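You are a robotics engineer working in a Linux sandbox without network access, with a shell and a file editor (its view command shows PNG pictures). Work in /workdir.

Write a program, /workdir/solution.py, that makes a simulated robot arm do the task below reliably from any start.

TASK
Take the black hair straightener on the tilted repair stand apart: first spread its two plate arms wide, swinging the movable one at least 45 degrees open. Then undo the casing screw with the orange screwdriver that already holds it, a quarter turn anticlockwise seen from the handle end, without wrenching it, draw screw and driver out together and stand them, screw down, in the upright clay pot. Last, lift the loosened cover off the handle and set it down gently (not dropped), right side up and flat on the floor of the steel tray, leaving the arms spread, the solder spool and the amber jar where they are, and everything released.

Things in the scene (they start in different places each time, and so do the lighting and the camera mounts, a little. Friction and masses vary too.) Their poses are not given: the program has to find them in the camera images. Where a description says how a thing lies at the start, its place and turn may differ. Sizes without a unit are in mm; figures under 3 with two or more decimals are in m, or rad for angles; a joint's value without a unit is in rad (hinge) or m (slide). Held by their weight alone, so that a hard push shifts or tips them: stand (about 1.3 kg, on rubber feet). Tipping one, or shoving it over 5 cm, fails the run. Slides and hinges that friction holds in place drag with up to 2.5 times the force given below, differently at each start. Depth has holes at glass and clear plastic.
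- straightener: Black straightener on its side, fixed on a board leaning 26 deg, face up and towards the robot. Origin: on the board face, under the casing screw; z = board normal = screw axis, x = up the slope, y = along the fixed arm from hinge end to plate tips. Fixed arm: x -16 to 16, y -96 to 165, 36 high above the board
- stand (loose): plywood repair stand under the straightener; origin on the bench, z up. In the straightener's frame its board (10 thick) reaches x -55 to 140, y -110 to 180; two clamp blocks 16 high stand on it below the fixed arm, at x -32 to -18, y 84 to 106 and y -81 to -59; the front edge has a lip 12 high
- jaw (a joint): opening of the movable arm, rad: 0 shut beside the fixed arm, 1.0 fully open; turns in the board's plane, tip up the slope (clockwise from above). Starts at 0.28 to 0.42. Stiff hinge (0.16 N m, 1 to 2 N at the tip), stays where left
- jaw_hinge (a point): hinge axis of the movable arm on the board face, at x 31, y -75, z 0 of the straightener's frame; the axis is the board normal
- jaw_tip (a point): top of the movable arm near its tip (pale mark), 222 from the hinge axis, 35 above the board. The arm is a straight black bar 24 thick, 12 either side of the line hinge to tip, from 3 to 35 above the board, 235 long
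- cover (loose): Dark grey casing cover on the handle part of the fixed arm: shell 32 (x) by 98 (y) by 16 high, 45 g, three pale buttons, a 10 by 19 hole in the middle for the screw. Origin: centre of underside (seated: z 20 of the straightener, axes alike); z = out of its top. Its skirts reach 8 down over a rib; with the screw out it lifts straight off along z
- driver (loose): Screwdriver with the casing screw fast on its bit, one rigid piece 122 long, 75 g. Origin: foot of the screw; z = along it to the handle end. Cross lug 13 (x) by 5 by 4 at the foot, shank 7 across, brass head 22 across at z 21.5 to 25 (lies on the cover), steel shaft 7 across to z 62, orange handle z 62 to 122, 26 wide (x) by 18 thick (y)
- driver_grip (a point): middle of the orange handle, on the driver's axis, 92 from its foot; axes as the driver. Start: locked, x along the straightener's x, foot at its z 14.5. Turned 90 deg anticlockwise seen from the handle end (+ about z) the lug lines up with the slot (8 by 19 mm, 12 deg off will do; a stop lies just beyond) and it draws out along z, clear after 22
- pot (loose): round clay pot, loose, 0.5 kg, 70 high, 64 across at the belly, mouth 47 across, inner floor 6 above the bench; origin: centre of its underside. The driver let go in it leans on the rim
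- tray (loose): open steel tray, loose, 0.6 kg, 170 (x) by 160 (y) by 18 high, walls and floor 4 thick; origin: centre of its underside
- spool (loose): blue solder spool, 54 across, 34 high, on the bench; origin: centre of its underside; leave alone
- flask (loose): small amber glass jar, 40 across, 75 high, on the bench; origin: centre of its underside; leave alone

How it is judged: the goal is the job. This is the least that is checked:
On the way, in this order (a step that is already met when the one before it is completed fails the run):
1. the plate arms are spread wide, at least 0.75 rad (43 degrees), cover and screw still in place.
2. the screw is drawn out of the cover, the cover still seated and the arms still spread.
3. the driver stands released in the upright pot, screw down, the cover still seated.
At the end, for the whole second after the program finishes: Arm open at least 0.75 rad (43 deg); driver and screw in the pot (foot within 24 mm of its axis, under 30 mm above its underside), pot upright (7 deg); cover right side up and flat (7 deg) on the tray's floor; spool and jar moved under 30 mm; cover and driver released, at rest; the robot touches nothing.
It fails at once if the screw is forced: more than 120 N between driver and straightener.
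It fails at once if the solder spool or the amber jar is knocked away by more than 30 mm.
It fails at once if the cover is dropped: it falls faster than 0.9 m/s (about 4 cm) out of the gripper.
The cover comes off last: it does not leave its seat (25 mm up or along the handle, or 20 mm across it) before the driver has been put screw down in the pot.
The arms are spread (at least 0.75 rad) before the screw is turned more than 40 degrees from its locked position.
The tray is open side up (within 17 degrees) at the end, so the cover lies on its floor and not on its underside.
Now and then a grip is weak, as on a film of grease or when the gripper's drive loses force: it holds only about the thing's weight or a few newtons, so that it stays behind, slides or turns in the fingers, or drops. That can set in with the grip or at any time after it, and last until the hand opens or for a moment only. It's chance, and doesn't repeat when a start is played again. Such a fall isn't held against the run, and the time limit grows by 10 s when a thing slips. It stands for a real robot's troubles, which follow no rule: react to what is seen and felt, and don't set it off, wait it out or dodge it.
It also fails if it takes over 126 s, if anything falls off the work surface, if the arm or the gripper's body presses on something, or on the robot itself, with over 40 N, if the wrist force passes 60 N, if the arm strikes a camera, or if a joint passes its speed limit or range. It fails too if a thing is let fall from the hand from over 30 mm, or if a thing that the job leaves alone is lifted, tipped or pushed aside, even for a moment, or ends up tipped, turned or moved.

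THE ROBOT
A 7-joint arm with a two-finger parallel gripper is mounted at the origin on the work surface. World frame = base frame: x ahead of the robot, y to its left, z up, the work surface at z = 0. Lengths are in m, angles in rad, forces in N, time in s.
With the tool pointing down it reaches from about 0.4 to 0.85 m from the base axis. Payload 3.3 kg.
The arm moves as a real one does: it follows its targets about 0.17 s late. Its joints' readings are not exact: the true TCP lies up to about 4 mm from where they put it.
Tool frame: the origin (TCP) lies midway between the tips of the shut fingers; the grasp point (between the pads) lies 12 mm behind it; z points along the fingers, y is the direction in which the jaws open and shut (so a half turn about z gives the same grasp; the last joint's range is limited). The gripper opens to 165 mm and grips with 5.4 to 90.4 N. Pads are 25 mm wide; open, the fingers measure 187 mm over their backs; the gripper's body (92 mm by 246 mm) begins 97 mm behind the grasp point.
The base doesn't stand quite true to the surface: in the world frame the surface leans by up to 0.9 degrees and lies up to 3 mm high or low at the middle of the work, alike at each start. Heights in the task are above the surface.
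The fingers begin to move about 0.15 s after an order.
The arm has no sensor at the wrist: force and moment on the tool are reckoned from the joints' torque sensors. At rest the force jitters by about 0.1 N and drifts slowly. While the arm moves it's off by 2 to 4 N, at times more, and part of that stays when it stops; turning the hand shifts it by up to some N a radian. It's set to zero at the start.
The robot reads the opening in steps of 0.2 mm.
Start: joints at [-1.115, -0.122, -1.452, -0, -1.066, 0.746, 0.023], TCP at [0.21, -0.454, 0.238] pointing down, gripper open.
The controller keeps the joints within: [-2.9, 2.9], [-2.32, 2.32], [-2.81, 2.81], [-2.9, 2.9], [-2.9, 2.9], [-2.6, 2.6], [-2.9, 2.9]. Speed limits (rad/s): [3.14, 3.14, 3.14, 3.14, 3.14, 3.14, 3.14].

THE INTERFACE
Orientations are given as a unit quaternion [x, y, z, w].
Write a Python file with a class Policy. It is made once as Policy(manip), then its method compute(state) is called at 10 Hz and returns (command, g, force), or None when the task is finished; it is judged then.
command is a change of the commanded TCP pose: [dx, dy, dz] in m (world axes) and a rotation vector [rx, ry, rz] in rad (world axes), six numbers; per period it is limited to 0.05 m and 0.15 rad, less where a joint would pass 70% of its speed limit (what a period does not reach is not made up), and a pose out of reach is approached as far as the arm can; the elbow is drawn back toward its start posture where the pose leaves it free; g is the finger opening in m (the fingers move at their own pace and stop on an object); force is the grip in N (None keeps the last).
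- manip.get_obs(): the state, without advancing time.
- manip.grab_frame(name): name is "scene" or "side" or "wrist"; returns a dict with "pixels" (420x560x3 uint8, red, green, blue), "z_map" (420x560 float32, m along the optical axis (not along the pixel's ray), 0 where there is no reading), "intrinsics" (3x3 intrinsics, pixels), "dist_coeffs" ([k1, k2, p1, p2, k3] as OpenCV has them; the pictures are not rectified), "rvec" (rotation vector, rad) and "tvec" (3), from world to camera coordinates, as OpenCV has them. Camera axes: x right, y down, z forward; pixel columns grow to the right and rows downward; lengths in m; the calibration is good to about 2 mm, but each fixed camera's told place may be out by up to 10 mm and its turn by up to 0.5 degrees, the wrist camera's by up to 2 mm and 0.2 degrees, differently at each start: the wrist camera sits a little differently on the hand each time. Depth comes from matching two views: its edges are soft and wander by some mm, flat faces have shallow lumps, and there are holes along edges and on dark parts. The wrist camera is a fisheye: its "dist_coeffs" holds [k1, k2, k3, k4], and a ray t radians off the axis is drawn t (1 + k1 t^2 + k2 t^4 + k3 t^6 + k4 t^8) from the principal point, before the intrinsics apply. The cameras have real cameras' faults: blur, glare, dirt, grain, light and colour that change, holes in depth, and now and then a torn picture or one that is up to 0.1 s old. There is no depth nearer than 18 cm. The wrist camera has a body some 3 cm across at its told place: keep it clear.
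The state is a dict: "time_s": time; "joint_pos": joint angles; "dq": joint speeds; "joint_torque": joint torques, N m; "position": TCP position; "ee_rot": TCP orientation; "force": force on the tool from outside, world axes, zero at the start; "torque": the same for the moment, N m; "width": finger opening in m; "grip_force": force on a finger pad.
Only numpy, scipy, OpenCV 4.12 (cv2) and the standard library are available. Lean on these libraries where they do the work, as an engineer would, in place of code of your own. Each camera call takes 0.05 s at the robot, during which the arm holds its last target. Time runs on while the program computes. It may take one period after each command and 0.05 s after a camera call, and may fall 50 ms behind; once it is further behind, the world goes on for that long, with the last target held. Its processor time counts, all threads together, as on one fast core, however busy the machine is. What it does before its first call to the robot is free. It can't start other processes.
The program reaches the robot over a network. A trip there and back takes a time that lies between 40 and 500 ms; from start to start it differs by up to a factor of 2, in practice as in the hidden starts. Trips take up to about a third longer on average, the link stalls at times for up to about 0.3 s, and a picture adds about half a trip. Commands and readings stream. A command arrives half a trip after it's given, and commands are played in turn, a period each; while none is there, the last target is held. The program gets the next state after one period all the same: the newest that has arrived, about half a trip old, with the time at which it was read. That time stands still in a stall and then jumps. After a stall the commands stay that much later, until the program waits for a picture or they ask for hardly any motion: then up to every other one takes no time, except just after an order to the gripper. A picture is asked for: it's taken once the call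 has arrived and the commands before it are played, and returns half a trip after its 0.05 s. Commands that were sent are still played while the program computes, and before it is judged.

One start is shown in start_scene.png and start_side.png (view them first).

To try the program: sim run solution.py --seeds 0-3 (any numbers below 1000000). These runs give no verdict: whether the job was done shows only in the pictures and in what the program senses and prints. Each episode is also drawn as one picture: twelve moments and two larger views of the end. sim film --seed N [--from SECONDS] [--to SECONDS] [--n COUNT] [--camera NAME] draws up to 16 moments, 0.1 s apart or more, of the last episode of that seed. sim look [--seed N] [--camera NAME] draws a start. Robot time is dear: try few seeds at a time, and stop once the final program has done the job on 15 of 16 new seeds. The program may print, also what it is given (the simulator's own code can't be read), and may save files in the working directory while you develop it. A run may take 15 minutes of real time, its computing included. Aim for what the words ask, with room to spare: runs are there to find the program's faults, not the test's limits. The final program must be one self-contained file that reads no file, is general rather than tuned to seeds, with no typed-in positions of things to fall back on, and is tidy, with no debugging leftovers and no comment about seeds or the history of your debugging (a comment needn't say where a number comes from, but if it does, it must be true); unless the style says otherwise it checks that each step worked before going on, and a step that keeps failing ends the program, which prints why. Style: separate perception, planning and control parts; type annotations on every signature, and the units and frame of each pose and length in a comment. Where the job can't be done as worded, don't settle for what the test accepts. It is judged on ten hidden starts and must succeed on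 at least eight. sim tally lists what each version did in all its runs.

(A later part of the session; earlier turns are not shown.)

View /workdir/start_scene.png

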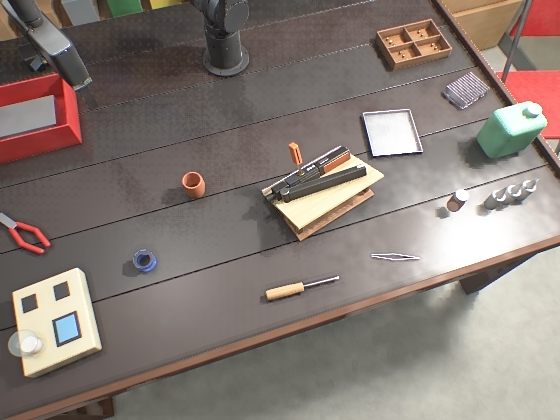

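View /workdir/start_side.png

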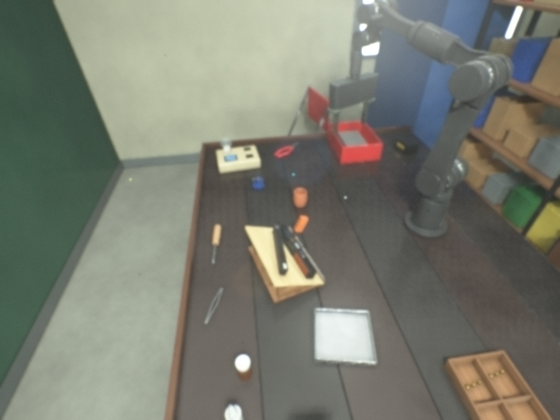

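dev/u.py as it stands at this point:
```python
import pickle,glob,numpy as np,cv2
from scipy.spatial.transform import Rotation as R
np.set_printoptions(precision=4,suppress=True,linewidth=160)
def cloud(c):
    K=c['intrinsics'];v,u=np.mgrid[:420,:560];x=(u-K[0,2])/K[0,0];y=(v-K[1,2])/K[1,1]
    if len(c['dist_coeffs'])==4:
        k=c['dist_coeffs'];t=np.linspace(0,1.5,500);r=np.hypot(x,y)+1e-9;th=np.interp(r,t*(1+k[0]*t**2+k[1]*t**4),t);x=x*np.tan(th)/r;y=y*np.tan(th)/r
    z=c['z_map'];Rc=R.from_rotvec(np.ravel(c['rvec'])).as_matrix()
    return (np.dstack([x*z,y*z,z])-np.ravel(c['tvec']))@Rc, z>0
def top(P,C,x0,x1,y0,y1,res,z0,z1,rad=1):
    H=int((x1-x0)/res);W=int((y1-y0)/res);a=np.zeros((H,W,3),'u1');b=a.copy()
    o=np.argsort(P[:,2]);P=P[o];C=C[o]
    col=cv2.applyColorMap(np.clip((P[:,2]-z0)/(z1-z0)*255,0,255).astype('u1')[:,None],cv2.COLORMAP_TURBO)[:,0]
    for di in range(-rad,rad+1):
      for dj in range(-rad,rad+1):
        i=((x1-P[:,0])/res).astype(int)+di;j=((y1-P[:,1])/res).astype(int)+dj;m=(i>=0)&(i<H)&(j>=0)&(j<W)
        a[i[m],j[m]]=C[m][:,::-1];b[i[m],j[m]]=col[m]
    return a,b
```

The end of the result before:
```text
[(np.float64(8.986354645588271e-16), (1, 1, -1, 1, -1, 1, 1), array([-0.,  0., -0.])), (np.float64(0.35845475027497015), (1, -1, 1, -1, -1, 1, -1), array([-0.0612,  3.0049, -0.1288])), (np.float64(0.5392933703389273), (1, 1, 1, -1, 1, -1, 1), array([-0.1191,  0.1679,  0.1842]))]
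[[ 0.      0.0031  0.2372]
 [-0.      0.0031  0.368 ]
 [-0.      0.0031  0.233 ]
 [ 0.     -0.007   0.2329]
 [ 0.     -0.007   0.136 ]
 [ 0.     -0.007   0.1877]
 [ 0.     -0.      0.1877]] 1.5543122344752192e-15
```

```bash
cd /workdir/dev; cat > part2.py <<'E'
# ======================================================================================
# Planning: tool poses (world) from what has been seen
# ======================================================================================

JAW_GOAL = 0.93        # rad
JAW_ENOUGH = 0.84      # rad
OVER_STAND = 0.175     # m, board z at which the TCP clears the driver
TRAVEL_HEIGHT = 0.235  # m, world z at which the TCP, or what hangs from it, clears the stand

JOINT_AXES = np.array([[0, 0, 1], [0, 1, 0], [0, -1, 0], [0, 0, 1], [0, -1, 0], [0, 1, 0], [0, 0, 1]], float)
LINKS = np.array([[0, 0.009, 0.237], [0, 0, 0.368], [0, 0, 0.233], [0, -0.021, 0.233],
                  [0, 0, 0.136], [0, 0, 0.188], [0, 0, 0.188]])  # m, each in the frame after its joint
JOINT_RANGE = np.array([2.9, 2.32, 2.81, 2.9, 2.9, 2.6, 2.9])    # rad, either way


def facing(frame: Pose, spin: float) -> Pose:
    """Tool at the frame's origin, pointing along its -z, the camera spin (rad) from its x axis."""
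    return frame.turned("z", spin).turned("y", np.pi)


def viewpoint(frame: Pose, spin: float, height: float) -> Pose:
    """Tool with the camera on the frame's z axis and the TCP at that height (m) in the frame."""
    return facing(frame.slid(z=height), spin).slid(x=-CAMERA_ON_TOOL[0])


def overhead_viewpoint(point: Array, height: float) -> Pose:
    """Tool with the camera straight above a point (m, world) and the TCP at a world z (m)."""
    return viewpoint(Pose(np.eye(3), point * [1, 1, 0]), np.arctan2(point[1], point[0]), height)


def pusher(board: Pose, opening: float, gap: float, height: float) -> Pose:
    """Shut fingers beside the movable arm at an opening (rad), a gap (m) from it, at a board z (m)."""
    jaw = board.slid(*HINGE).turned("z", -opening)
    plate, fingers = 0.003, 0.012  # m: the plate's thickness, half that of the shut fingers
    return facing(jaw.slid(-(JAW_HALF_WIDTH + plate + fingers + gap), 0.200, height), np.pi / 2)


def upright(held: Pose, place: Pose) -> Pose:
    """A held thing's frame moved to the place and tipped onto the place's z by the least turn."""
    tip = Rotation.align_vectors(place.rot[:, 2], held.rot[:, 2])[0]
    return Pose(tip.as_matrix() @ held.rot, place.pos)


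def at_height(pose: Pose, height: float) -> Pose:
    """The pose moved straight up or down to a world z (m)."""
    return pose.raised(height - pose.pos[2])


E
cat > part3.py <<'E'
# ======================================================================================
# Control
# ======================================================================================

PERIOD = 0.1  # s
ATTEMPTS = 4


class Setback(Exception):
    """An attempt went wrong in a way that a fresh look and another attempt may mend."""


class Arm:
    """Motion and grip primitives, and the cameras."""

    def __init__(self, manip: Any) -> None:
        self.manip = manip
        self.state: dict[str, Any] = manip.get_obs()
        self.target = self.pose                    # commanded tool pose, world
        self.opening = float(self.state["width"])  # m, commanded
        self.grip = 20.0                           # N, commanded
        self.held_width: Optional[float] = None    # m, while something is held
        self.camera_shift = np.zeros(3)            # m, tool frame: true less told place of the wrist camera

    @property
    def pose(self) -> Pose:
        """Measured tool pose, world."""
        return Pose(Rotation.from_quat(self.state["ee_rot"]).as_matrix(), np.array(self.state["position"]))

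    @property
    def force(self) -> Array:
        """Force on the tool (N, world axes); only changes in it mean much."""
        return np.array(self.state["force"])

    def picture(self, camera: str) -> View:
        shift = self.target.rot @ self.camera_shift if camera == "wrist" else np.zeros(3)
        return View(self.manip.grab_frame(camera), shift)

    def step(self, goal: Pose) -> Steps[None]:
        """Command a tool pose (world) for one period."""
        change = np.concatenate([goal.pos - self.target.pos, rotation_between(self.target.rot, goal.rot)])
        self.target = goal
        yield change, self.opening, self.grip
        if self.held_width is not None and self.state["width"] < self.held_width - 0.005:
            self.held_width = None
            raise Setback("it slipped out of the fingers")

    def wait(self, duration: float) -> Steps[None]:
        for _ in range(round(duration / PERIOD)):
            yield from self.step(self.target)

    def move(self, *waypoints: Pose, speed: float = 0.30, rate: float = 1.2,
             stop: Optional[Callable[[], bool]] = None) -> Steps[bool]:
        """Pass through tool poses (world) at a speed (m/s) and turn rate (rad/s).

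        Returns False, with the target where the tool is, if stop() came true on the way.
        """
        poses = [self.target, *waypoints]
        turns = [rotation_between(a.rot, b.rot) for a, b in zip(poses, waypoints)]
        spans = [max(np.linalg.norm(b.pos - a.pos) / speed, np.linalg.norm(t) / rate, 1e-3)
                 for a, b, t in zip(poses, waypoints, turns)]
        knots = np.concatenate([[0.0], np.cumsum(spans)])
        pace = np.convolve(np.ones(int(np.ceil(knots[-1] / PERIOD))), np.ones(4 if speed > 0.1 else 2))
        for progress in np.interp(np.cumsum(pace) / pace.sum() * knots[-1], knots, np.arange(len(poses))):
            leg = min(int(progress), len(turns) - 1)
            start, share = poses[leg], progress - leg
            yield from self.step(Pose(Rotation.from_rotvec(share * turns[leg]).as_matrix() @ start.rot,
                                      start.pos + share * (poses[leg + 1].pos - start.pos)))
            if stop is not None and stop():
                yield from self.step(self.pose)
                return False
        return True

    def pressed(self, limit: float, direction: Optional[Array] = None) -> Callable[[], bool]:
        """A test for the force growing from now on by limit (N), in any or one direction (world)."""
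        start = self.force
        if direction is None:
            return lambda: bool(np.linalg.norm(self.force - start) > limit)
        return lambda: bool((self.force - start) @ direction > limit)

    def settle(self) -> Steps[None]:
        """Wait until the commands have been played and the arm is still."""
        began = self.state["time_s"]
        for _ in range(25):
            yield from self.step(self.target)
            waited = self.state["time_s"] - began
            there = (np.linalg.norm(self.pose.pos - self.target.pos) < 0.004
                     and np.linalg.norm(rotation_between(self.pose.rot, self.target.rot)) < 0.012)
            if np.abs(self.state["dq"]).max() < 0.025 and waited > (0.3 if there else 1.2):
                return

    def reach(self, *waypoints: Pose, speed: float = 0.30) -> Steps[None]:
        """Move through free space, come to rest, and make up what the arm fell short."""
        yield from self.move(*waypoints, speed=speed)
        for _ in range(3):
            yield from self.settle()
            if (np.linalg.norm(self.pose.pos - self.target.pos) < 0.002
                    and np.linalg.norm(rotation_between(self.pose.rot, self.target.rot)) < 0.012):
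                return
            self.target = self.pose
            yield from self.move(waypoints[-1], speed=0.1)
        yield from self.settle()
        if np.linalg.norm(self.pose.pos - self.target.pos) > 0.006:
            self.target = self.pose
            raise Setback("the arm did not get to where it was sent")

    def set_fingers(self, opening: float, grip: float) -> Steps[float]:
        """Order an opening (m) and a grip (N); returns the opening (m) at which the fingers stop."""
        self.opening, self.grip = opening, grip
        began, first = self.state["time_s"], self.state["width"]
        for _ in range(25):
            before = self.state
            yield from self.step(self.target)
            now, width = self.state["time_s"], self.state["width"]
            still = now - before["time_s"] > 0.05 and abs(width - before["width"]) < 0.0005
            if abs(width - opening) < 0.001 or (still and (abs(width - first) > 0.003 or now - began > 1.3)):
                break
        return float(self.state["width"])

    def grasp(self, least: float, most: float, grip: float) -> Steps[None]:
        """Close with a grip (N) on something between two widths (m)."""
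        width = yield from self.set_fingers(0.0, 10.0)
        if not least < width < most:
            raise Setback(f"the fingers closed to {width * 1000:.0f} mm")
        self.held_width, self.grip = min(width, least + 0.003), grip
        yield from self.wait(0.3)

    def release(self, opening: float) -> Steps[None]:
        """Open the fingers (m)."""
        self.held_width = None
        yield from self.set_fingers(opening, self.grip)


class Job:
    """The steps of the job, each checked and, if need be, repeated."""

    def __init__(self, arm: Arm) -> None:
        self.arm = arm
        self.board: Pose  # world
        self.pot: Pose    # world, centre of its underside
        self.tray: Pose   # world, centre of its floor
        self.view: View   # the latest view down on the stand

    def run(self) -> Steps[None]:
        try:
            yield from self.retry("finding the things", self.survey)
            yield from self.retry("spreading the arms", self.spread_arms)
            yield from self.retry("moving the screw to the pot", self.move_driver)
            yield from self.retry("moving the cover to the tray", self.move_cover)
            print("Done.")
        except StepFailed as failure:
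            print(f"Stopped: {failure}")

    def retry(self, name: str, attempt: Callable[[], Steps[None]]) -> Steps[None]:
        for _ in range(ATTEMPTS):
            try:
                return (yield from attempt())
            except Setback as setback:
                reason = str(setback)
                print(f"{self.arm.state['time_s']:.1f} s, {name}: {reason}")
                raise StepFailed(reason)
        raise StepFailed(f"{name} kept failing: {reason}")

    def observe(self, what: str, measure: Callable[[View], Optional[T]]) -> Steps[T]:
        for _ in range(3):
            self.view = self.arm.picture("wrist")
            result = measure(self.view)
            yield from self.arm.wait(PERIOD)
            if result is not None:
                return result
        raise Setback(f"the {what} is not to be seen")

    def survey(self) -> Steps[None]:
        arm = self.arm
        view = arm.picture("scene")
        bench = find_bench(view)
        self.board, pot, tray = spot_board(view, bench), spot_pot(view, bench), match_tray(view, bench.slid(0.5), 0.7)[0][1].pos
        arm.opening = 0.0
        for point in sorted([pot, tray], key=lambda p: p[1]):
            yield from arm.reach(overhead_viewpoint(point, TRAVEL_HEIGHT), speed=0.4)
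            if point is pot:
                self.pot = yield from self.observe("pot", lambda v: measure_pot(v, pot))
            else:
                self.tray = yield from self.observe("tray", lambda v: measure_tray(v, tray))
        print(pot, self.pot.pos, tray, self.tray.pos)  #DBG
        ends, rots = [], []
        for spin in (0.0, np.pi / 2):
            yield from arm.reach(viewpoint(self.board, spin, OVER_STAND))
            if spin == 0.0:
                self.board = yield from self.observe("stand", lambda v: measure_board(v, self.board))
                ends.append(measure_handle_end(self.view, self.board))
            else:
                ends.append((yield from self.observe("driver", lambda v: measure_handle_end(v, self.board))))
            rots.append(arm.target.rot)
        arm.camera_shift[:2] += np.linalg.lstsq((rots[1] - rots[0])[:, :2], ends[0].pos - ends[1].pos, rcond=None)[0]
        print('shift', arm.camera_shift, [self.board.local(e.pos) for e in ends])  #DBG
        self.board = Pose(self.board.rot, self.board.pos + rots[0] @ arm.camera_shift)

    def look_at_stand(self) -> Steps[None]:
        yield from self.arm.reach(viewpoint(self.board, 0.0, OVER_STAND))
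        old = self.board  #DBG
        self.board = yield from self.observe("stand", lambda v: measure_board(v, self.board))
        print('board moved', old.local(self.board.pos), rotation_between(old.rot, self.board.rot))  #DBG

    def spread_arms(self) -> Steps[None]:
        arm, board = self.arm, self.board
        opening = measure_jaw(self.view, board)
        yield from arm.move(pusher(board, opening, 0.012, OVER_STAND))
        yield from arm.reach(pusher(board, opening, 0.012, 0.050))
        free = yield from arm.move(pusher(board, opening, 0.012, 0.016), speed=0.05, stop=arm.pressed(10.0))
        arc = [pusher(board, angle, 0.0, 0.016) for angle in np.linspace(opening, JAW_GOAL, 10)]
        yield from arm.move(*arc, speed=0.05, stop=arm.pressed(12.0))
        yield from arm.settle()
        yield from arm.move(arm.target.slid(y=0.008, z=-0.005), arm.target.slid(y=0.010, z=0.016 - OVER_STAND))
        arm.opening = 0.045
        yield from self.look_at_stand()
        print('jaw', opening, measure_jaw(self.view, self.board))  #DBG

    def move_driver(self) -> Steps[None]:
        arm, board = self.arm, self.board
        end = measure_handle_end(self.view, board)
        print('end', board.local(end.pos), rotation_between(board.rot, end.rot))  #DBG
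        driver = Pose(board.rot, end.pos).slid(z=-DRIVER_LENGTH)
        grip = facing(driver.slid(z=HANDLE_MIDDLE - 0.006), 0.0)
        hold = driver.inverse() @ grip
        yield from arm.reach(grip.slid(z=-0.060))
        yield from arm.move(grip, speed=0.06, stop=arm.pressed(10.0))
        yield from arm.settle()
        yield from arm.grasp(0.015, 0.022, 40.0)
        yield from arm.move(grip.turned("z", -np.pi / 2), speed=0.05, rate=0.6, stop=arm.pressed(25.0))
        yield from arm.settle()
        yield from arm.move(arm.target.slid(z=-0.025), speed=0.02, stop=arm.pressed(15.0))
        yield from arm.move(arm.target.slid(z=-0.060), speed=0.15)
        goal = upright(arm.target @ hold.inverse(), self.pot.slid(z=POT_FLOOR)) @ hold
        yield from arm.reach(at_height(arm.target, 0.27), at_height(goal, 0.27), goal.raised(0.11))
        arm.grip = 12.0
        yield from arm.move(goal.raised(0.035), speed=0.06, stop=arm.pressed(6.0, UP))
        yield from arm.move(goal.raised(-0.003), speed=0.025, stop=arm.pressed(5.0, UP))
        yield from arm.settle()
        yield from arm.release(0.09)
        yield from arm.move(at_height(arm.target, TRAVEL_HEIGHT))
        yield from arm.reach(arm.target.slid(x=0.074))
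        arm.picture("wrist")

    def move_cover(self) -> Steps[None]:
        arm = self.arm
        arm.opening = 0.055
        yield from self.look_at_stand()
        cover = self.board.slid(z=ARM_TOP - COVER_SIZE[2] / 2)
        grip = facing(cover.slid(z=-0.003), np.pi / 2)
        hold = cover.inverse() @ grip
        yield from arm.reach(grip.slid(z=-0.100), grip.slid(z=-0.035))
        yield from arm.move(grip, speed=0.05, stop=arm.pressed(10.0))
        yield from arm.settle()
        yield from arm.grasp(0.028, 0.036, 25.0)
        yield from arm.move(arm.target.slid(z=-0.015), speed=0.02, stop=arm.pressed(15.0))
        yield from arm.move(arm.target.slid(z=-0.060), speed=0.15)
        goal = upright(arm.target @ hold.inverse(), self.tray.slid(z=COVER_SIZE[2] / 2)) @ hold
        yield from arm.reach(at_height(arm.target, 0.20), at_height(goal, 0.20), goal.raised(0.025))
        yield from arm.move(goal.raised(-0.012), speed=0.012, stop=arm.pressed(4.0, UP))
        yield from arm.settle()
        print('touch', arm.pose.pos - goal.pos)  #DBG
        yield from arm.release(0.06)
        yield from arm.reach(at_height(arm.target, 0.08), at_height(arm.target, 0.10).slid(x=0.074))
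        arm.picture("wrist")


class Policy:
    """Runs the job one command at a time."""

    def __init__(self, manip: Any) -> None:
        cv2.setNumThreads(1)
        self.arm = Arm(manip)
        self.steps = Job(self.arm).run()

    def compute(self, state: dict[str, Any]) -> Optional[Command]:
        self.arm.state = state
        return next(self.steps, None)
E
cat > dbg.py <<'E'

# ---- dev wrapper
import pickle,traceback
np.set_printoptions(precision=4,suppress=True,linewidth=200)
_P=Policy
class _M:
    def __init__(s,m): s.m=m;s.fr=[];s.t=0
    def get_obs(s): return s.m.get_obs()
    def grab_frame(s,n):
        f=s.m.grab_frame(n);s.fr.append((n,s.t,f));return f
class Policy(_P):
    def __init__(s,m): s.M=_M(m);super().__init__(s.M);s.log=[];s.job=s.steps.gi_frame.f_locals['self'];s.key=None
    def stack(s):
        g=s.steps;o=[]
        while g is not None and g.gi_frame: o.append(f'{g.gi_code.co_name}:{g.gi_frame.f_lineno}');g=g.gi_yieldfrom
        return o
    def save(s):
        if s.key is None: s.key=int(abs(s.M.fr[0][2]['tvec'][0])*1e7)%100000;print('KEY',s.key)
        P={k:(v.rot,v.pos) for k,v in vars(s.job).items() if isinstance(v,Pose)}
        pickle.dump((s.M.fr,s.log,P,s.arm.camera_shift),open(f'/workdir/dev/runs/{s.key}.pkl','wb'))
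    def compute(s,st):
        s.M.t=st['time_s']
        try: c=super().compute(st)
        except Exception: print(traceback.format_exc());c=None
        k=s.stack()
        if c is not None and 'inject' in globals(): c=inject(s,st,c,k)
        s.log.append((st,s.arm.target.rot,s.arm.target.pos,c and c[1:],k))
        if c is None or len(s.log)%300==0: s.save()
        return c
E
cat > mk.sh <<'E'
cd /workdir/dev; cat part0.py part1.py part2.py part3.py > per.py; cat per.py dbg.py $1 > d.py; grep -v '#DBG' per.py > ../solution.py
E
cat > lg.py <<'E'
from u import *
import sys
fr,log,P,sh=pickle.load(open(f'/workdir/dev/runs/{sys.argv[1]}.pkl','rb'));a,b=map(float,sys.argv[2:4]);n=int(sys.argv[4]) if len(sys.argv)>4 else 1
Rb,o=P['board'] if len(sys.argv)<6 else (np.eye(3),np.zeros(3))
f=lambda v,d=1:' '.join(f'{x:6.{d}f}' for x in v)
for st,r,p,c,k in log[::n]:
    if a<=st['time_s']<=b: print(f"{st['time_s']:.1f}",f((st['position']-o)@Rb*1e3),'|e',f((st['position']-p)@Rb*1e3),'|F',f(st['force']@Rb),'|M',f(st['torque']@Rb,2),f"w{st['width']*1e3:.1f} g{st['grip_force']:.0f} q7 {st['joint_pos'][6]:.2f}",' '.join(k[2:-1][-2:]))
E
mkdir -p runs; sh mk.sh; cd ..; time sim run dev/d.py --seeds 1-1
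```

```text
seed 1: ran (53.31 s, 0.12 s of it while the program computed)
  peaks (forces smoothed over 0.04 s; joint_speed as a share of its limit): {'wrist_N': 16.48, 'joint_speed': 0.44}
  printed:
    [ 0.5254 -0.2951 -0.014 ] [ 0.529  -0.2975 -0.0023] [ 0.528   0.3279 -0.0091] [0.5279 0.3279 0.0042]
    shift [ 0.0001 -0.0016  0.    ] [array([ 0.0006, -0.0001,  0.1369]), array([-0.0011, -0.0016,  0.1365])]
    board moved [ 0.0004  0.0008 -0.0002] [ 0.0031 -0.0013 -0.0056]
    jaw 0.40451857924986273 0.9089653535783735
    end [ 0.0003 -0.001   0.1373] [-0.0019 -0.0005  0.0038]
    KEY 29570
    board moved [ 0.0003 -0.0008  0.0001] [-0.0037  0.0014  0.0051]
    51.7 s, moving the cover to the tray: it slipped out of the fingers
    Stopped: it slipped out of the fingers
seed 1 drawn, picture: /workdir/pics/film_4_1.png
1 run

real	1m34.608s
user	0m0.038s
sys	0m0.017s
```

View /workdir/pics/film_4_1.png

```bash
cd /workdir/dev; python3 lg.py 29570 17 48 3; python3 lg.py 29570 48 53
```

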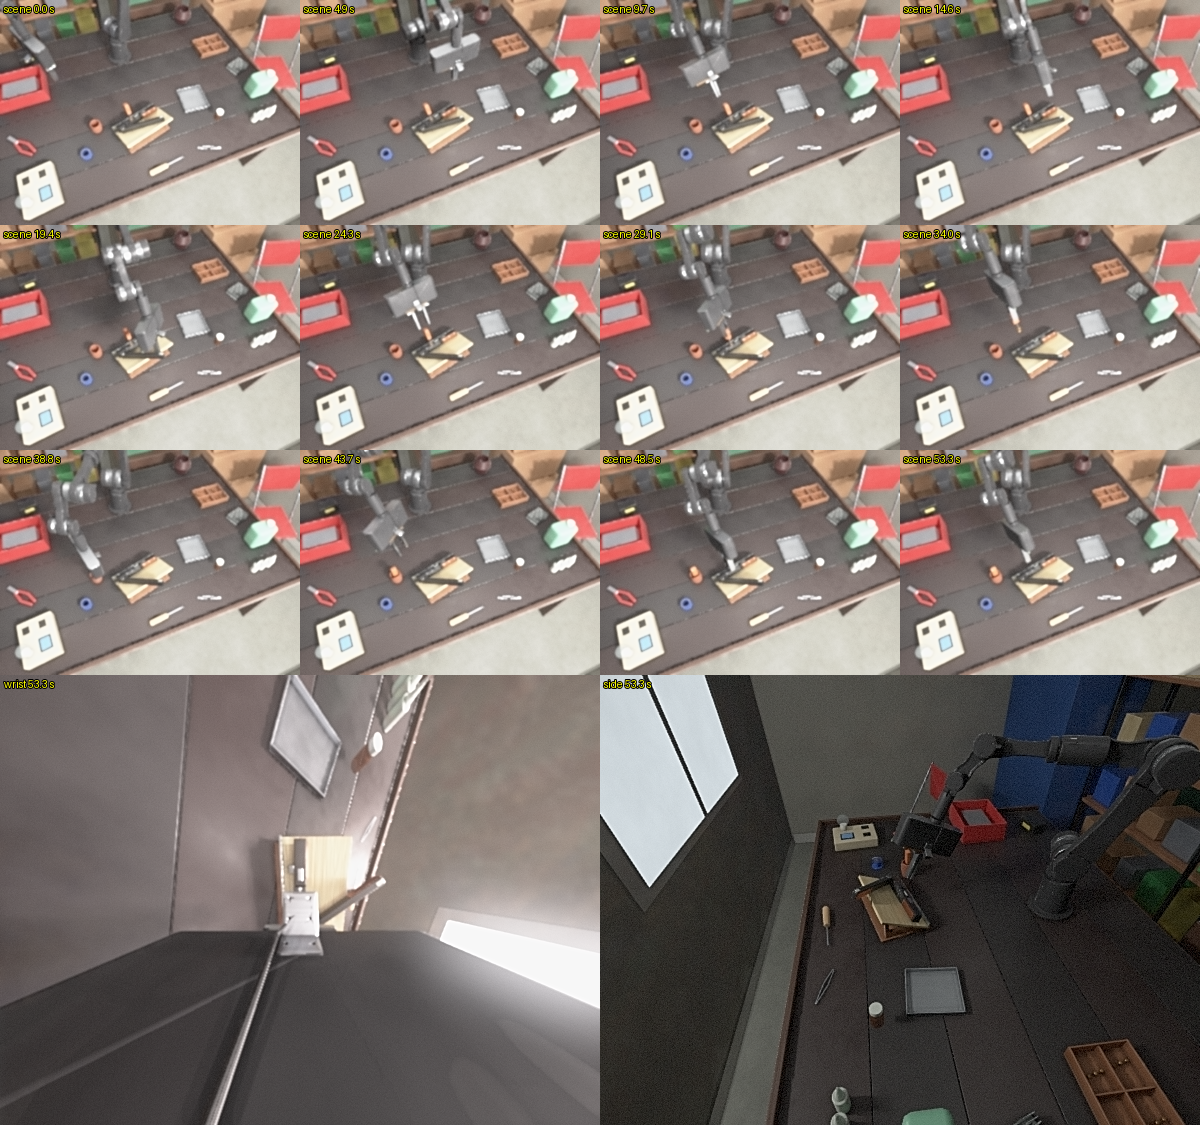

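```text
17.1   72.5  124.0   18.5 |e  -21.3    7.6    2.4 |F   -2.0    8.6    1.6 |M   0.09   0.86  -0.57 w0.4 g0 q7 -1.46 spread_arms:653 move:508
17.4   77.0  122.7   13.8 |e  -30.7   11.4   -2.3 |F   -1.8    8.8   -0.1 |M   0.22   0.75  -0.55 w0.4 g0 q7 -1.46 spread_arms:653 move:508
17.7   90.7  117.9   14.8 |e  -30.4   12.8   -1.3 |F   -4.2   10.8    1.8 |M   0.53   1.18  -0.61 w0.4 g1 q7 -1.42 spread_arms:653 move:508
18.0  107.1  112.0   14.9 |e  -26.9   14.0   -1.2 |F   -3.1   12.2    0.6 |M   0.77   1.07  -0.66 w0.4 g1 q7 -1.35 spread_arms:653 move:508
18.2  117.9  106.8   15.0 |e  -28.5   16.8   -1.1 |F   -1.6    9.2    0.7 |M   0.68   1.04  -0.41 w0.4 g1 q7 -1.29 spread_arms:653 move:508
18.6  134.0   97.9   15.2 |e  -24.2   16.9   -1.0 |F   -1.5   11.0   -0.9 |M   0.80   0.92  -0.57 w0.4 g1 q7 -1.21 spread_arms:653 move:508
18.9  146.4   89.8   15.2 |e  -22.8   18.5   -0.9 |F   -0.9    8.7   -0.9 |M   0.74   0.88  -0.42 w0.4 g1 q7 -1.15 spread_arms:653 move:508
19.2  158.1   80.9   15.2 |e  -16.4   14.7   -0.9 |F   -0.6    9.6   -0.2 |M   0.72   0.90  -0.48 w0.4 g1 q7 -1.09 spread_arms:654 settle:526
19.5  168.0   72.2   15.2 |e   -6.5    6.1   -0.9 |F    0.1    8.6   -1.4 |M   0.74   0.76  -0.39 w0.4 g1 q7 -1.04 spread_arms:654 settle:526
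19.8  174.0   66.4   15.2 |e    2.9   -4.4   -4.5 |F   -1.5    9.0   -0.3 |M   0.69   0.86  -0.54 w0.4 g1 q7 -1.00 spread_arms:655 move:508
20.1  174.3   66.1   15.2 |e    5.1   -7.1  -64.6 |F   -2.0    8.7   -0.7 |M   0.64   0.92  -0.52 w0.4 g1 q7 -1.00 spread_arms:655 move:508
20.4  173.0   67.5   23.3 |e    4.4   -6.4 -131.4 |F    0.2    7.0   -2.3 |M   0.18   0.62  -0.58 w0.4 g0 q7 -0.99 spread_arms:655 move:508
20.7  167.9   74.1   77.4 |e    6.2    2.1  -97.7 |F    0.9    6.7    2.0 |M   0.10   0.88  -0.49 w0.4 g0 q7 -0.99 reach:535 move:508
21.0  168.7   73.0  149.9 |e   67.8   19.6  -25.2 |F    1.9    7.7    0.4 |M   0.23   0.60  -0.52 w0.4 g0 q7 -0.99 reach:535 move:508
21.3  162.3   72.8  174.3 |e  142.5   44.1   -0.7 |F    3.2    9.5   -0.2 |M   0.38   0.46  -0.55 w14.8 g0 q7 -0.98 reach:535 move:508
21.6  100.1   52.3  175.2 |e  154.6   46.3    0.2 |F    2.3    5.6    0.7 |M   0.09   0.71  -0.47 w44.9 g0 q7 -0.92 reach:535 move:508
21.9   15.2   26.1  175.5 |e   90.0   26.3    0.5 |F    0.4    6.4    1.8 |M   0.17   0.83  -0.52 w44.9 g0 q7 -0.87 reach:537 settle:526
22.2  -54.2    4.1  175.5 |e   20.5    4.3    0.5 |F    0.7    4.6    0.5 |M   0.11   0.82  -0.42 w44.9 g0 q7 -0.86 reach:537 settle:526
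22.5  -74.4   -1.0  174.9 |e    0.3   -0.8   -0.1 |F    2.6    5.5    1.6 |M   0.17   0.79  -0.51 w44.9 g0 q7 -0.87 reach:537 settle:526
23.3  -75.0   -0.1  174.1 |e  -18.9    0.1    2.6 |F    2.9    6.1    1.8 |M   0.19   0.79  -0.56 w44.9 g0 q7 -0.87 reach:535 move:508
23.6  -75.0   -0.1  174.1 |e  -68.4    0.2   11.8 |F    2.4    5.5    2.3 |M   0.14   0.84  -0.56 w44.9 g0 q7 -0.87 reach:535 move:508
23.9  -50.7    0.2  169.0 |e  -50.3    0.5    7.8 |F    0.6    5.1   -0.1 |M   0.12   0.70  -0.44 w44.9 g0 q7 -0.81 reach:537 settle:526
24.2   -7.5    1.2  161.1 |e   -7.1    1.5   -0.0 |F    2.3    6.2    0.7 |M   0.16   0.67  -0.52 w44.9 g0 q7 -0.74 reach:537 settle:526
24.5   -1.1   -0.0  160.1 |e   -0.7    0.3    2.0 |F    0.8    6.7    1.0 |M   0.19   0.79  -0.54 w44.9 g0 q7 -0.72 move_driver:668 move:508
24.8   -0.8   -0.3  160.2 |e   -0.4   -0.0   20.1 |F    0.9    6.7    1.1 |M   0.19   0.78  -0.56 w44.9 g0 q7 -0.72 move_driver:668 move:508
25.1    0.7   -0.8  158.2 |e    1.0   -0.5   36.1 |F    1.9    6.3    1.6 |M   0.18   0.72  -0.54 w44.9 g0 q7 -0.72 move_driver:668 move:508
25.4   -0.3   -0.3  138.8 |e   -0.1   -0.0   34.6 |F    1.6    5.6    1.2 |M   0.19   0.80  -0.48 w44.9 g0 q7 -0.71 move_driver:668 move:508
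25.7   -0.5   -0.2  120.3 |e   -0.3    0.1   19.2 |F    3.6    5.6    0.2 |M   0.15   0.63  -0.53 w44.9 g0 q7 -0.71 move_driver:669 settle:526
26.0   -0.7   -0.1  105.4 |e   -0.4    0.1    4.3 |F    3.6    5.1    0.2 |M   0.13   0.67  -0.48 w44.9 g0 q7 -0.71 move_driver:669 settle:526
26.3   -0.4   -0.3  100.4 |e   -0.2   -0.0   -0.7 |F    1.9    4.6    0.0 |M   0.12   0.66  -0.41 w44.9 g0 q7 -0.71 grasp:563 set_fingers:554
26.6   -0.4   -0.3  100.3 |e   -0.2   -0.1   -0.8 |F    1.7    4.5   -0.1 |M   0.12   0.67  -0.40 w44.9 g0 q7 -0.71 grasp:563 set_fingers:554
26.8   -0.4   -0.3  100.2 |e   -0.2   -0.1   -0.9 |F    1.6    4.5    0.7 |M   0.14   0.70  -0.39 w18.0 g10 q7 -0.71 grasp:563 set_fingers:554
27.2   -0.4   -0.4  100.2 |e   -0.2   -0.1   -0.9 |F    1.5    4.6    1.8 |M   0.25   0.74  -0.37 w18.0 g10 q7 -0.71 grasp:567 wait:491
27.5   -0.4   -0.4  100.2 |e   -0.1   -0.1   -0.9 |F    1.3    4.7    2.5 |M   0.20   0.73  -0.38 w17.8 g40 q7 -0.71 move_driver:671 move:508
27.8   -0.4   -0.4  100.2 |e   -0.2   -0.1   -0.9 |F    1.9    5.1    3.6 |M   0.25   0.68  -0.42 w17.8 g40 q7 -0.72 move_driver:671 move:508
28.1   -0.4   -0.4  100.1 |e   -0.2   -0.2   -1.0 |F    3.1    6.2    6.2 |M   0.41   0.60  -0.49 w17.8 g40 q7 -0.84 move_driver:671 move:508
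28.4   -0.4   -0.7  100.1 |e   -0.2   -0.4   -1.0 |F    2.9    4.9    6.0 |M   0.35   0.59  -0.36 w17.8 g40 q7 -1.00 move_driver:671 move:508
28.7   -0.4   -0.9  100.1 |e   -0.1   -0.6   -1.0 |F    0.7    7.6    5.0 |M   0.40   0.56  -0.56 w17.8 g40 q7 -1.19 move_driver:671 move:508
29.0   -0.3   -1.0  100.1 |e   -0.1   -0.8   -1.0 |F    2.3    9.1    4.9 |M   0.42   0.49  -0.62 w17.8 g40 q7 -1.36 move_driver:671 move:508
29.3   -0.2   -1.1  100.2 |e    0.0   -0.8   -1.0 |F    0.0    9.6    6.1 |M   0.36   0.63  -0.69 w17.8 g40 q7 -1.54 move_driver:671 move:508
29.6   -0.1   -1.2  100.2 |e    0.1   -0.9   -1.0 |F    1.8    9.3    6.4 |M   0.30   0.56  -0.51 w17.8 g40 q7 -1.68 move_driver:671 move:508
29.9   -0.0   -1.2  100.2 |e    0.2   -0.9   -1.0 |F   -1.1    8.3    5.2 |M   0.30   0.53  -0.54 w17.8 g40 q7 -1.87 move_driver:671 move:508
30.2    0.1   -1.3  100.2 |e    0.3   -1.0   -1.0 |F   -1.6    9.9    5.2 |M   0.29   0.50  -0.57 w17.8 g40 q7 -2.05 move_driver:672 settle:526
30.5    0.2   -1.4  100.2 |e    0.4   -1.1   -1.0 |F    0.2   11.4    3.8 |M   0.39   0.38  -0.38 w17.8 g40 q7 -2.22 move_driver:672 settle:526
30.8    0.2   -1.3  100.2 |e    0.5   -1.0   -1.0 |F   -0.4   10.3    2.9 |M   0.23   0.31  -0.38 w17.8 g40 q7 -2.28 move_driver:672 settle:526
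31.1    0.1   -1.2  100.2 |e    0.3   -0.9   -5.8 |F    0.9    9.4    2.1 |M   0.00  -0.15  -0.37 w17.8 g40 q7 -2.28 move_driver:673 move:508
31.4   -0.0   -1.2  100.2 |e    0.3   -0.9  -11.5 |F    1.4    8.9    3.2 |M  -0.01  -0.28  -0.38 w17.8 g40 q7 -2.28 move_driver:673 move:508
31.7   -0.1    2.1  103.0 |e    0.2    2.4  -14.5 |F    0.5    9.2   -1.5 |M  -0.09  -0.44  -0.50 w17.8 g40 q7 -2.28 move_driver:673 move:508
32.0   -0.8    1.6  109.6 |e   -0.5    1.9  -13.6 |F    0.5   10.5   -1.3 |M   0.29  -0.51  -0.48 w17.8 g40 q7 -2.28 move_driver:673 move:508
32.3   -2.2    0.4  115.7 |e   -1.9    0.7  -14.1 |F   -0.8    9.7   -0.4 |M   0.26   0.00  -0.47 w17.8 g40 q7 -2.28 move_driver:674 move:508
32.6   -3.4   -0.5  121.1 |e   -3.1   -0.2  -42.5 |F   -4.4    9.1    0.6 |M   0.09   0.93  -0.53 w17.8 g40 q7 -2.28 move_driver:674 move:508
32.9   -1.6   -0.1  128.8 |e   -1.1    0.2  -57.3 |F   -3.3    8.5   -0.1 |M   0.12   0.90  -0.43 w17.8 g40 q7 -2.28 move_driver:674 move:508
33.2   -0.5   -0.5  157.8 |e  -18.8   -0.2  -65.5 |F   -3.2    8.4    1.2 |M   0.07   0.91  -0.44 w17.8 g40 q7 -2.29 reach:535 move:508
33.5   -0.4   -1.1  184.1 |e  -15.3   69.9  -54.2 |F   -4.5    9.0   -0.8 |M   0.21   0.93  -0.52 w17.8 g40 q7 -2.29 reach:535 move:508
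33.8   15.9   -0.7  216.8 |e   11.3  152.7  -26.8 |F   -3.1   12.2    0.2 |M   0.59   0.77  -0.51 w17.8 g40 q7 -2.27 reach:535 move:508
34.1   16.6  -63.0  238.7 |e   37.5  116.8   37.6 |F   -2.2    9.6    0.5 |M   0.13   0.59  -0.39 w17.8 g40 q7 -2.27 reach:535 move:508
34.4    8.1 -144.1  243.4 |e   38.4   35.9   60.9 |F   -2.1   10.9    1.9 |M   0.09   0.26  -0.52 w17.8 g40 q7 -2.29 reach:537 settle:526
34.7  -14.9 -177.4  206.3 |e   15.4    2.5   23.8 |F   -2.8    7.5   -1.3 |M   0.06   0.06  -0.42 w17.8 g40 q7 -2.30 reach:537 settle:526
35.0  -28.6 -178.8  183.4 |e    1.7    1.1    0.9 |F   -0.6    7.8    0.7 |M  -0.04   0.06  -0.28 w17.8 g40 q7 -2.30 reach:537 settle:526
35.3  -29.8 -179.8  181.8 |e    7.0    0.1   12.2 |F   -0.8    8.7    1.3 |M  -0.06   0.09  -0.30 w17.8 g40 q7 -2.30 move_driver:678 move:508
35.6  -30.3 -180.3  181.0 |e   14.2   -0.3   26.9 |F   -1.2    8.3    1.4 |M  -0.05   0.09  -0.36 w18.0 g12 q7 -2.30 move_driver:678 move:508
35.9  -36.2 -179.5  171.6 |e   16.1    0.5   33.0 |F   -1.6    9.4    1.8 |M  -0.07   0.12  -0.40 w18.0 g12 q7 -2.30 move_driver:678 move:508
36.2  -44.3 -179.9  154.6 |e   15.8    0.2   31.3 |F   -2.0    8.9    1.6 |M  -0.10   0.12  -0.43 w18.0 g12 q7 -2.31 move_driver:678 move:508
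36.5  -50.5 -180.0  142.2 |e   14.1    0.1   27.7 |F   -1.7    8.1    1.6 |M  -0.08   0.10  -0.37 w18.0 g12 q7 -2.31 move_driver:679 move:508
36.8  -60.0 -180.1  123.3 |e    7.8    0.0   15.2 |F   -1.4    7.4   -0.1 |M   0.02   0.06  -0.30 w18.0 g12 q7 -2.31 move_driver:679 move:508
37.1  -64.7 -180.1  113.8 |e    6.2   -0.0   12.1 |F   -1.1    7.0    1.1 |M  -0.06   0.09  -0.27 w18.0 g12 q7 -2.31 move_driver:679 move:508
37.4  -67.7 -180.1  108.0 |e    6.5   -0.0   12.6 |F   -1.1    7.7   -0.7 |M   0.09   0.04  -0.32 w18.0 g12 q7 -2.31 move_driver:679 move:508
37.7  -70.6 -180.1  102.3 |e    6.8    0.0   13.3 |F   -1.5    7.5   -0.5 |M   0.07   0.05  -0.33 w18.0 g12 q7 -2.31 move_driver:679 move:508
38.0  -74.3 -180.1   94.9 |e    6.2   -0.0   12.2 |F   -1.1    8.9   -0.2 |M   0.06   0.06  -0.35 w18.0 g12 q7 -2.31 move_driver:679 move:508
38.3  -77.4 -180.2   88.7 |e    3.7   -0.0    7.1 |F    0.0    7.4   -1.4 |M   0.14  -0.01  -0.21 w18.0 g12 q7 -2.31 move_driver:680 settle:526
38.6  -79.5 -180.2   84.5 |e    1.6   -0.1    2.9 |F    4.8    8.2   11.6 |M   0.35   0.27  -0.36 w18.0 g12 q7 -2.31 release:572 set_fingers:554
38.9  -79.5 -180.4   84.4 |e    1.6   -0.2    2.8 |F    5.9    9.0   15.3 |M   0.54   0.56  -0.45 w18.0 g12 q7 -2.31 release:572 set_fingers:554
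39.2  -81.9 -179.8   80.9 |e   -0.8    0.4   -0.7 |F    0.0    8.6    0.6 |M   0.05   0.05  -0.25 w57.5 g0 q7 -2.31 release:572 set_fingers:554
39.5  -81.7 -180.2   80.4 |e   -3.9   -0.1   -7.8 |F   -1.0    9.0    0.7 |M   0.05   0.05  -0.35 w89.9 g0 q7 -2.31 move_driver:682 move:508
39.8  -81.3 -180.6   80.1 |e  -33.6   -0.6  -67.7 |F   -0.5    9.5    0.6 |M   0.08   0.05  -0.34 w90.1 g0 q7 -2.31 move_driver:682 move:508
40.1  -80.2 -178.1   88.3 |e  -62.5    1.8 -119.1 |F   -2.2    7.6   -1.3 |M   0.09   0.05  -0.34 w90.1 g0 q7 -2.31 move_driver:682 move:508
40.4  -45.4 -181.0  150.0 |e  -31.0   17.4  -64.1 |F   -1.2    9.2    1.2 |M   0.05   0.07  -0.41 w90.1 g0 q7 -2.31 reach:535 move:508
40.7  -17.6 -181.0  205.2 |e   -2.9   66.7   -9.2 |F   -0.7    8.8    0.3 |M   0.13   0.04  -0.38 w90.1 g0 q7 -2.30 reach:535 move:508
41.0  -14.9 -200.7  213.7 |e   -0.2   53.2   -0.7 |F   -0.6    9.5    0.2 |M   0.14   0.03  -0.37 w90.1 g0 q7 -2.33 reach:537 settle:526
41.3  -17.0 -248.3  213.9 |e   -2.3    5.5   -0.5 |F   -1.6    7.7    1.7 |M  -0.18   0.22  -0.26 w90.1 g0 q7 -2.38 reach:537 settle:526
41.6  -15.2 -253.6  213.6 |e    0.6   -4.2   -0.1 |F   -2.2   10.0    2.3 |M  -0.08   0.13  -0.49 w90.1 g0 q7 -2.39 reach:535 move:508
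42.5  -14.8 -253.7  213.4 |e   10.6  -45.3    6.1 |F   -1.5    9.0    2.9 |M  -0.13   0.13  -0.42 w90.1 g0 q7 -2.39 reach:535 move:508
42.8  -17.4 -243.3  210.9 |e   20.9  -89.6   12.0 |F   -3.1    5.1    1.2 |M  -0.12   0.12  -0.44 w59.4 g0 q7 -2.32 reach:535 move:508
43.1  -28.1 -198.4  204.3 |e   23.0  -99.3   14.0 |F   -1.5    6.3    0.5 |M  -0.08   0.20  -0.42 w55.0 g0 q7 -2.06 reach:535 move:508
43.4  -39.1 -158.0  198.6 |e   25.0 -113.6   16.9 |F    1.1    6.5    0.8 |M  -0.14   0.30  -0.39 w55.0 g0 q7 -1.83 reach:535 move:508
43.7  -54.1 -101.0  191.2 |e   19.5  -97.6   15.8 |F    1.2    4.9   -0.6 |M  -0.05   0.38  -0.31 w55.0 g0 q7 -1.51 reach:535 move:508
44.0  -67.4  -45.2  183.0 |e    7.3  -46.3    8.3 |F    1.8    6.0    2.5 |M   0.06   0.81  -0.46 w55.0 g0 q7 -1.17 reach:537 settle:526
44.3  -75.3   -7.5  176.6 |e   -0.6   -8.6    1.9 |F    1.2    6.1   -1.0 |M   0.16   0.62  -0.46 w55.0 g0 q7 -0.92 reach:537 settle:526
44.5  -75.8   -0.8  174.7 |e   -1.1   -1.9    0.1 |F    1.5    5.5    0.1 |M   0.15   0.69  -0.46 w55.0 g0 q7 -0.87 reach:537 settle:526
45.4  -75.0    1.1  173.7 |e   -4.3    0.0    2.0 |F    1.2    4.4   -0.7 |M   0.09   0.63  -0.37 w55.0 g0 q7 -0.86 reach:535 move:508
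45.7  -74.5    1.1  173.8 |e  -18.8    0.2   12.8 |F    1.1    3.8   -0.7 |M   0.09   0.64  -0.35 w55.0 g0 q7 -0.87 reach:535 move:508
46.0  -69.4    1.5  167.3 |e  -30.1    0.9   18.0 |F   -0.7    6.0    1.5 |M   0.16   0.90  -0.50 w55.0 g0 q7 -1.01 reach:535 move:508
46.3  -58.3    2.2  158.8 |e  -35.2    1.8   21.2 |F    0.7    5.9    2.4 |M   0.12   0.90  -0.48 w55.0 g0 q7 -1.22 reach:535 move:508
46.6  -43.0    2.1  147.6 |e  -36.3    2.0   21.8 |F   -0.4    5.7   -0.1 |M   0.14   0.70  -0.42 w55.0 g0 q7 -1.52 reach:535 move:508
46.9  -27.2    2.1  136.2 |e  -27.2    2.1   58.7 |F   -0.5    8.2    1.1 |M   0.13   0.78  -0.51 w55.0 g0 q7 -1.82 reach:535 move:508
47.2   -8.6    2.7  122.6 |e   -8.6    2.7   66.6 |F   -3.4    8.2    2.2 |M   0.17   0.81  -0.51 w55.0 g0 q7 -2.17 reach:537 settle:526
47.5   -0.1    0.9   78.6 |e   -0.1    0.9   22.6 |F   -2.4    8.0    1.6 |M  -0.02   0.82  -0.38 w55.0 g0 q7 -2.27 reach:537 settle:526
47.8   -0.4    0.3   56.3 |e   -0.4    0.3    2.8 |F   -1.3    7.8    1.2 |M   0.08   0.77  -0.26 w55.0 g0 q7 -2.28 move_cover:694 move:508
48.1    0.1   -0.2   55.4 |e    0.1   -0.2   16.9 |F   -0.8    7.9    1.5 |M   0.07   0.76  -0.24 w55.0 g0 q7 -2.28 move_cover:694 move:508
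48.2    0.1   -0.3   55.3 |e    0.1   -0.3   21.8 |F   -0.8    7.8    1.7 |M   0.06   0.77  -0.24 w55.0 g0 q7 -2.28 move_cover:694 move:508
48.3   -0.1   -0.2   54.2 |e   -0.1   -0.2   25.7 |F   -0.5    7.9    2.4 |M   0.03   0.76  -0.22 w55.0 g0 q7 -2.28 move_cover:694 move:508
48.3   -0.3    0.0   52.5 |e   -0.3    0.0   29.0 |F   -0.3    7.8    2.5 |M   0.03   0.76  -0.21 w55.0 g0 q7 -2.28 move_cover:694 move:508
48.5   -0.5   -0.1   47.7 |e   -0.5   -0.1   26.7 |F   -0.7    8.1    1.5 |M   0.08   0.75  -0.25 w55.0 g0 q7 -2.28 move_cover:694 move:508
48.5   -0.7   -0.1   43.3 |e   -0.7   -0.1   22.3 |F   -1.5    7.7    1.1 |M   0.10   0.76  -0.29 w55.0 g0 q7 -2.28 move_cover:695 settle:526
48.7   -0.7   -0.3   36.8 |e   -0.7   -0.3   15.8 |F   -2.8    8.4    1.4 |M   0.08   0.80  -0.41 w55.0 g0 q7 -2.28 move_cover:695 settle:526
48.8   -0.6   -0.1   32.2 |e   -0.6   -0.1   11.2 |F   -2.3    9.0    1.2 |M   0.12   0.79  -0.39 w55.0 g0 q7 -2.28 move_cover:695 settle:526
48.9   -0.5   -0.1   28.1 |e   -0.5   -0.1    7.1 |F   -1.8    8.1    1.6 |M   0.05   0.79  -0.33 w55.0 g0 q7 -2.28 move_cover:695 settle:526
49.0   -0.6    0.1   23.5 |e   -0.6    0.1    2.5 |F   -1.7    7.1    2.0 |M  -0.02   0.80  -0.29 w55.0 g0 q7 -2.28 move_cover:695 settle:526
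49.1   -0.6    0.1   21.1 |e   -0.6    0.1    0.1 |F   -1.7    7.1    2.5 |M  -0.05   0.81  -0.29 w55.0 g0 q7 -2.28 grasp:563 set_fingers:554
49.2   -0.4    0.0   20.4 |e   -0.4    0.0   -0.6 |F   -1.6    6.7    2.6 |M  -0.06   0.80  -0.27 w55.0 g0 q7 -2.28 grasp:563 set_fingers:554
49.3   -0.3    0.0   20.2 |e   -0.3    0.0   -0.8 |F   -1.6    7.1    2.6 |M  -0.03   0.80  -0.28 w55.0 g0 q7 -2.28 grasp:563 set_fingers:554
49.4   -0.3   -0.0   20.2 |e   -0.3   -0.0   -0.8 |F   -1.6    6.8    2.3 |M  -0.02   0.80  -0.28 w55.0 g0 q7 -2.28 grasp:563 set_fingers:554
49.5   -0.2   -0.0   20.1 |e   -0.2   -0.0   -0.9 |F   -1.8    6.7    2.2 |M  -0.03   0.80  -0.29 w55.0 g0 q7 -2.28 grasp:563 set_fingers:554
49.6   -0.2   -0.1   20.0 |e   -0.2   -0.1   -1.0 |F   -1.4    6.8    2.3 |M  -0.02   0.79  -0.28 w53.9 g0 q7 -2.28 grasp:563 set_fingers:554
49.7   -0.2   -0.2   20.0 |e   -0.2   -0.2   -1.0 |F   -1.6    6.7    2.5 |M  -0.03   0.80  -0.27 w32.6 g0 q7 -2.28 grasp:563 set_fingers:554
49.7   -0.2   -0.1   20.0 |e   -0.2   -0.1   -1.0 |F   -1.7    6.5    3.2 |M  -0.04   0.81  -0.27 w32.0 g10 q7 -2.28 grasp:563 set_fingers:554
49.8   -0.2   -0.1   20.0 |e   -0.2   -0.1   -1.0 |F   -1.7    6.6    3.5 |M  -0.01   0.84  -0.27 w32.0 g10 q7 -2.28 grasp:567 wait:491
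50.0   -0.1   -0.2   19.9 |e   -0.1   -0.2   -1.1 |F   -1.5    6.4    2.8 |M  -0.09   0.77  -0.27 w32.0 g1 q7 -2.28 grasp:567 wait:491
50.1   -0.3   -0.0   19.8 |e   -0.3   -0.0   -1.2 |F   -1.3    6.5    2.8 |M  -0.09   0.74  -0.26 w32.0 g1 q7 -2.28 grasp:567 wait:491
50.2   -0.3   -0.1   19.8 |e   -0.3   -0.1   -2.1 |F   -1.0    6.4    3.2 |M  -0.10   0.66  -0.26 w32.0 g1 q7 -2.28 move_cover:697 move:508
50.3   -0.3    0.1   19.8 |e   -0.3    0.1   -4.0 |F   -0.8    6.3    2.9 |M  -0.10   0.59  -0.26 w32.0 g1 q7 -2.28 move_cover:697 move:508
50.4   -0.3    0.1   19.8 |e   -0.3    0.1   -5.9 |F   -0.4    6.4    3.1 |M  -0.11   0.54  -0.26 w32.0 g1 q7 -2.28 move_cover:697 move:508
50.5   -0.3    0.1   19.8 |e   -0.3    0.1   -7.7 |F   -0.0    6.5    3.2 |M  -0.11   0.45  -0.26 w32.2 g1 q7 -2.28 move_cover:697 move:508
50.6   -0.4    0.2   19.8 |e   -0.4    0.2   -9.7 |F    0.1    6.2    3.5 |M  -0.14   0.42  -0.24 w32.2 g1 q7 -2.28 move_cover:697 move:508
50.7   -0.7    0.5   19.8 |e   -0.7    0.5  -11.6 |F    0.1    6.2    3.3 |M  -0.13   0.42  -0.26 w32.8 g1 q7 -2.28 move_cover:697 move:508
50.8   -1.1    0.9   20.0 |e   -1.1    0.9  -13.2 |F    0.6    5.6    2.8 |M  -0.13   0.43  -0.19 w33.6 g1 q7 -2.28 move_cover:697 move:508
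50.9   -0.8    1.2   21.6 |e   -0.8    1.2  -13.4 |F    0.4    6.6    2.2 |M  -0.02   0.39  -0.22 w33.0 g1 q7 -2.28 move_cover:697 move:508
51.0   -0.4    1.0   24.1 |e   -0.4    1.0  -11.9 |F    0.5    7.5    2.2 |M   0.00   0.39  -0.25 w32.2 g1 q7 -2.28 move_cover:697 move:508
51.1   -0.3    0.9   26.1 |e   -0.3    0.9  -13.7 |F    0.8    8.0    1.6 |M   0.06   0.40  -0.21 w32.0 g1 q7 -2.28 move_cover:698 move:508
51.2   -0.3    0.5   28.3 |e   -0.3    0.5  -19.0 |F   -0.2    7.9    1.0 |M   0.12   0.42  -0.31 w32.0 g1 q7 -2.28 move_cover:698 move:508
51.3   -0.3    0.3   30.3 |e   -0.3    0.3  -28.2 |F   -0.9    8.0    0.4 |M   0.16   0.43  -0.35 w32.0 g1 q7 -2.28 move_cover:698 move:508
51.4   -0.3    0.1   32.3 |e   -0.3    0.1  -41.2 |F   -1.2    8.3    0.7 |M   0.16   0.44  -0.38 w32.0 g1 q7 -2.28 move_cover:698 move:508
51.5   -0.3    0.1   34.1 |e   -0.3    0.1  -50.7 |F   -1.1    9.0   -0.1 |M   0.20   0.40  -0.40 w32.0 g1 q7 -2.28 move_cover:698 move:508
51.6   -0.7    0.2   36.2 |e   -0.7    0.2  -56.1 |F   -2.3    8.5    1.7 |M   0.19   0.61  -0.41 w26.8 g1 q7 -2.28 move_cover:698 move:508
51.7   -1.8    0.6   40.5 |e   -1.8    0.6  -51.8 |F   -3.4    8.3   -0.2 |M   0.17   0.81  -0.45 w4.2 g0 q7 -2.28
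```

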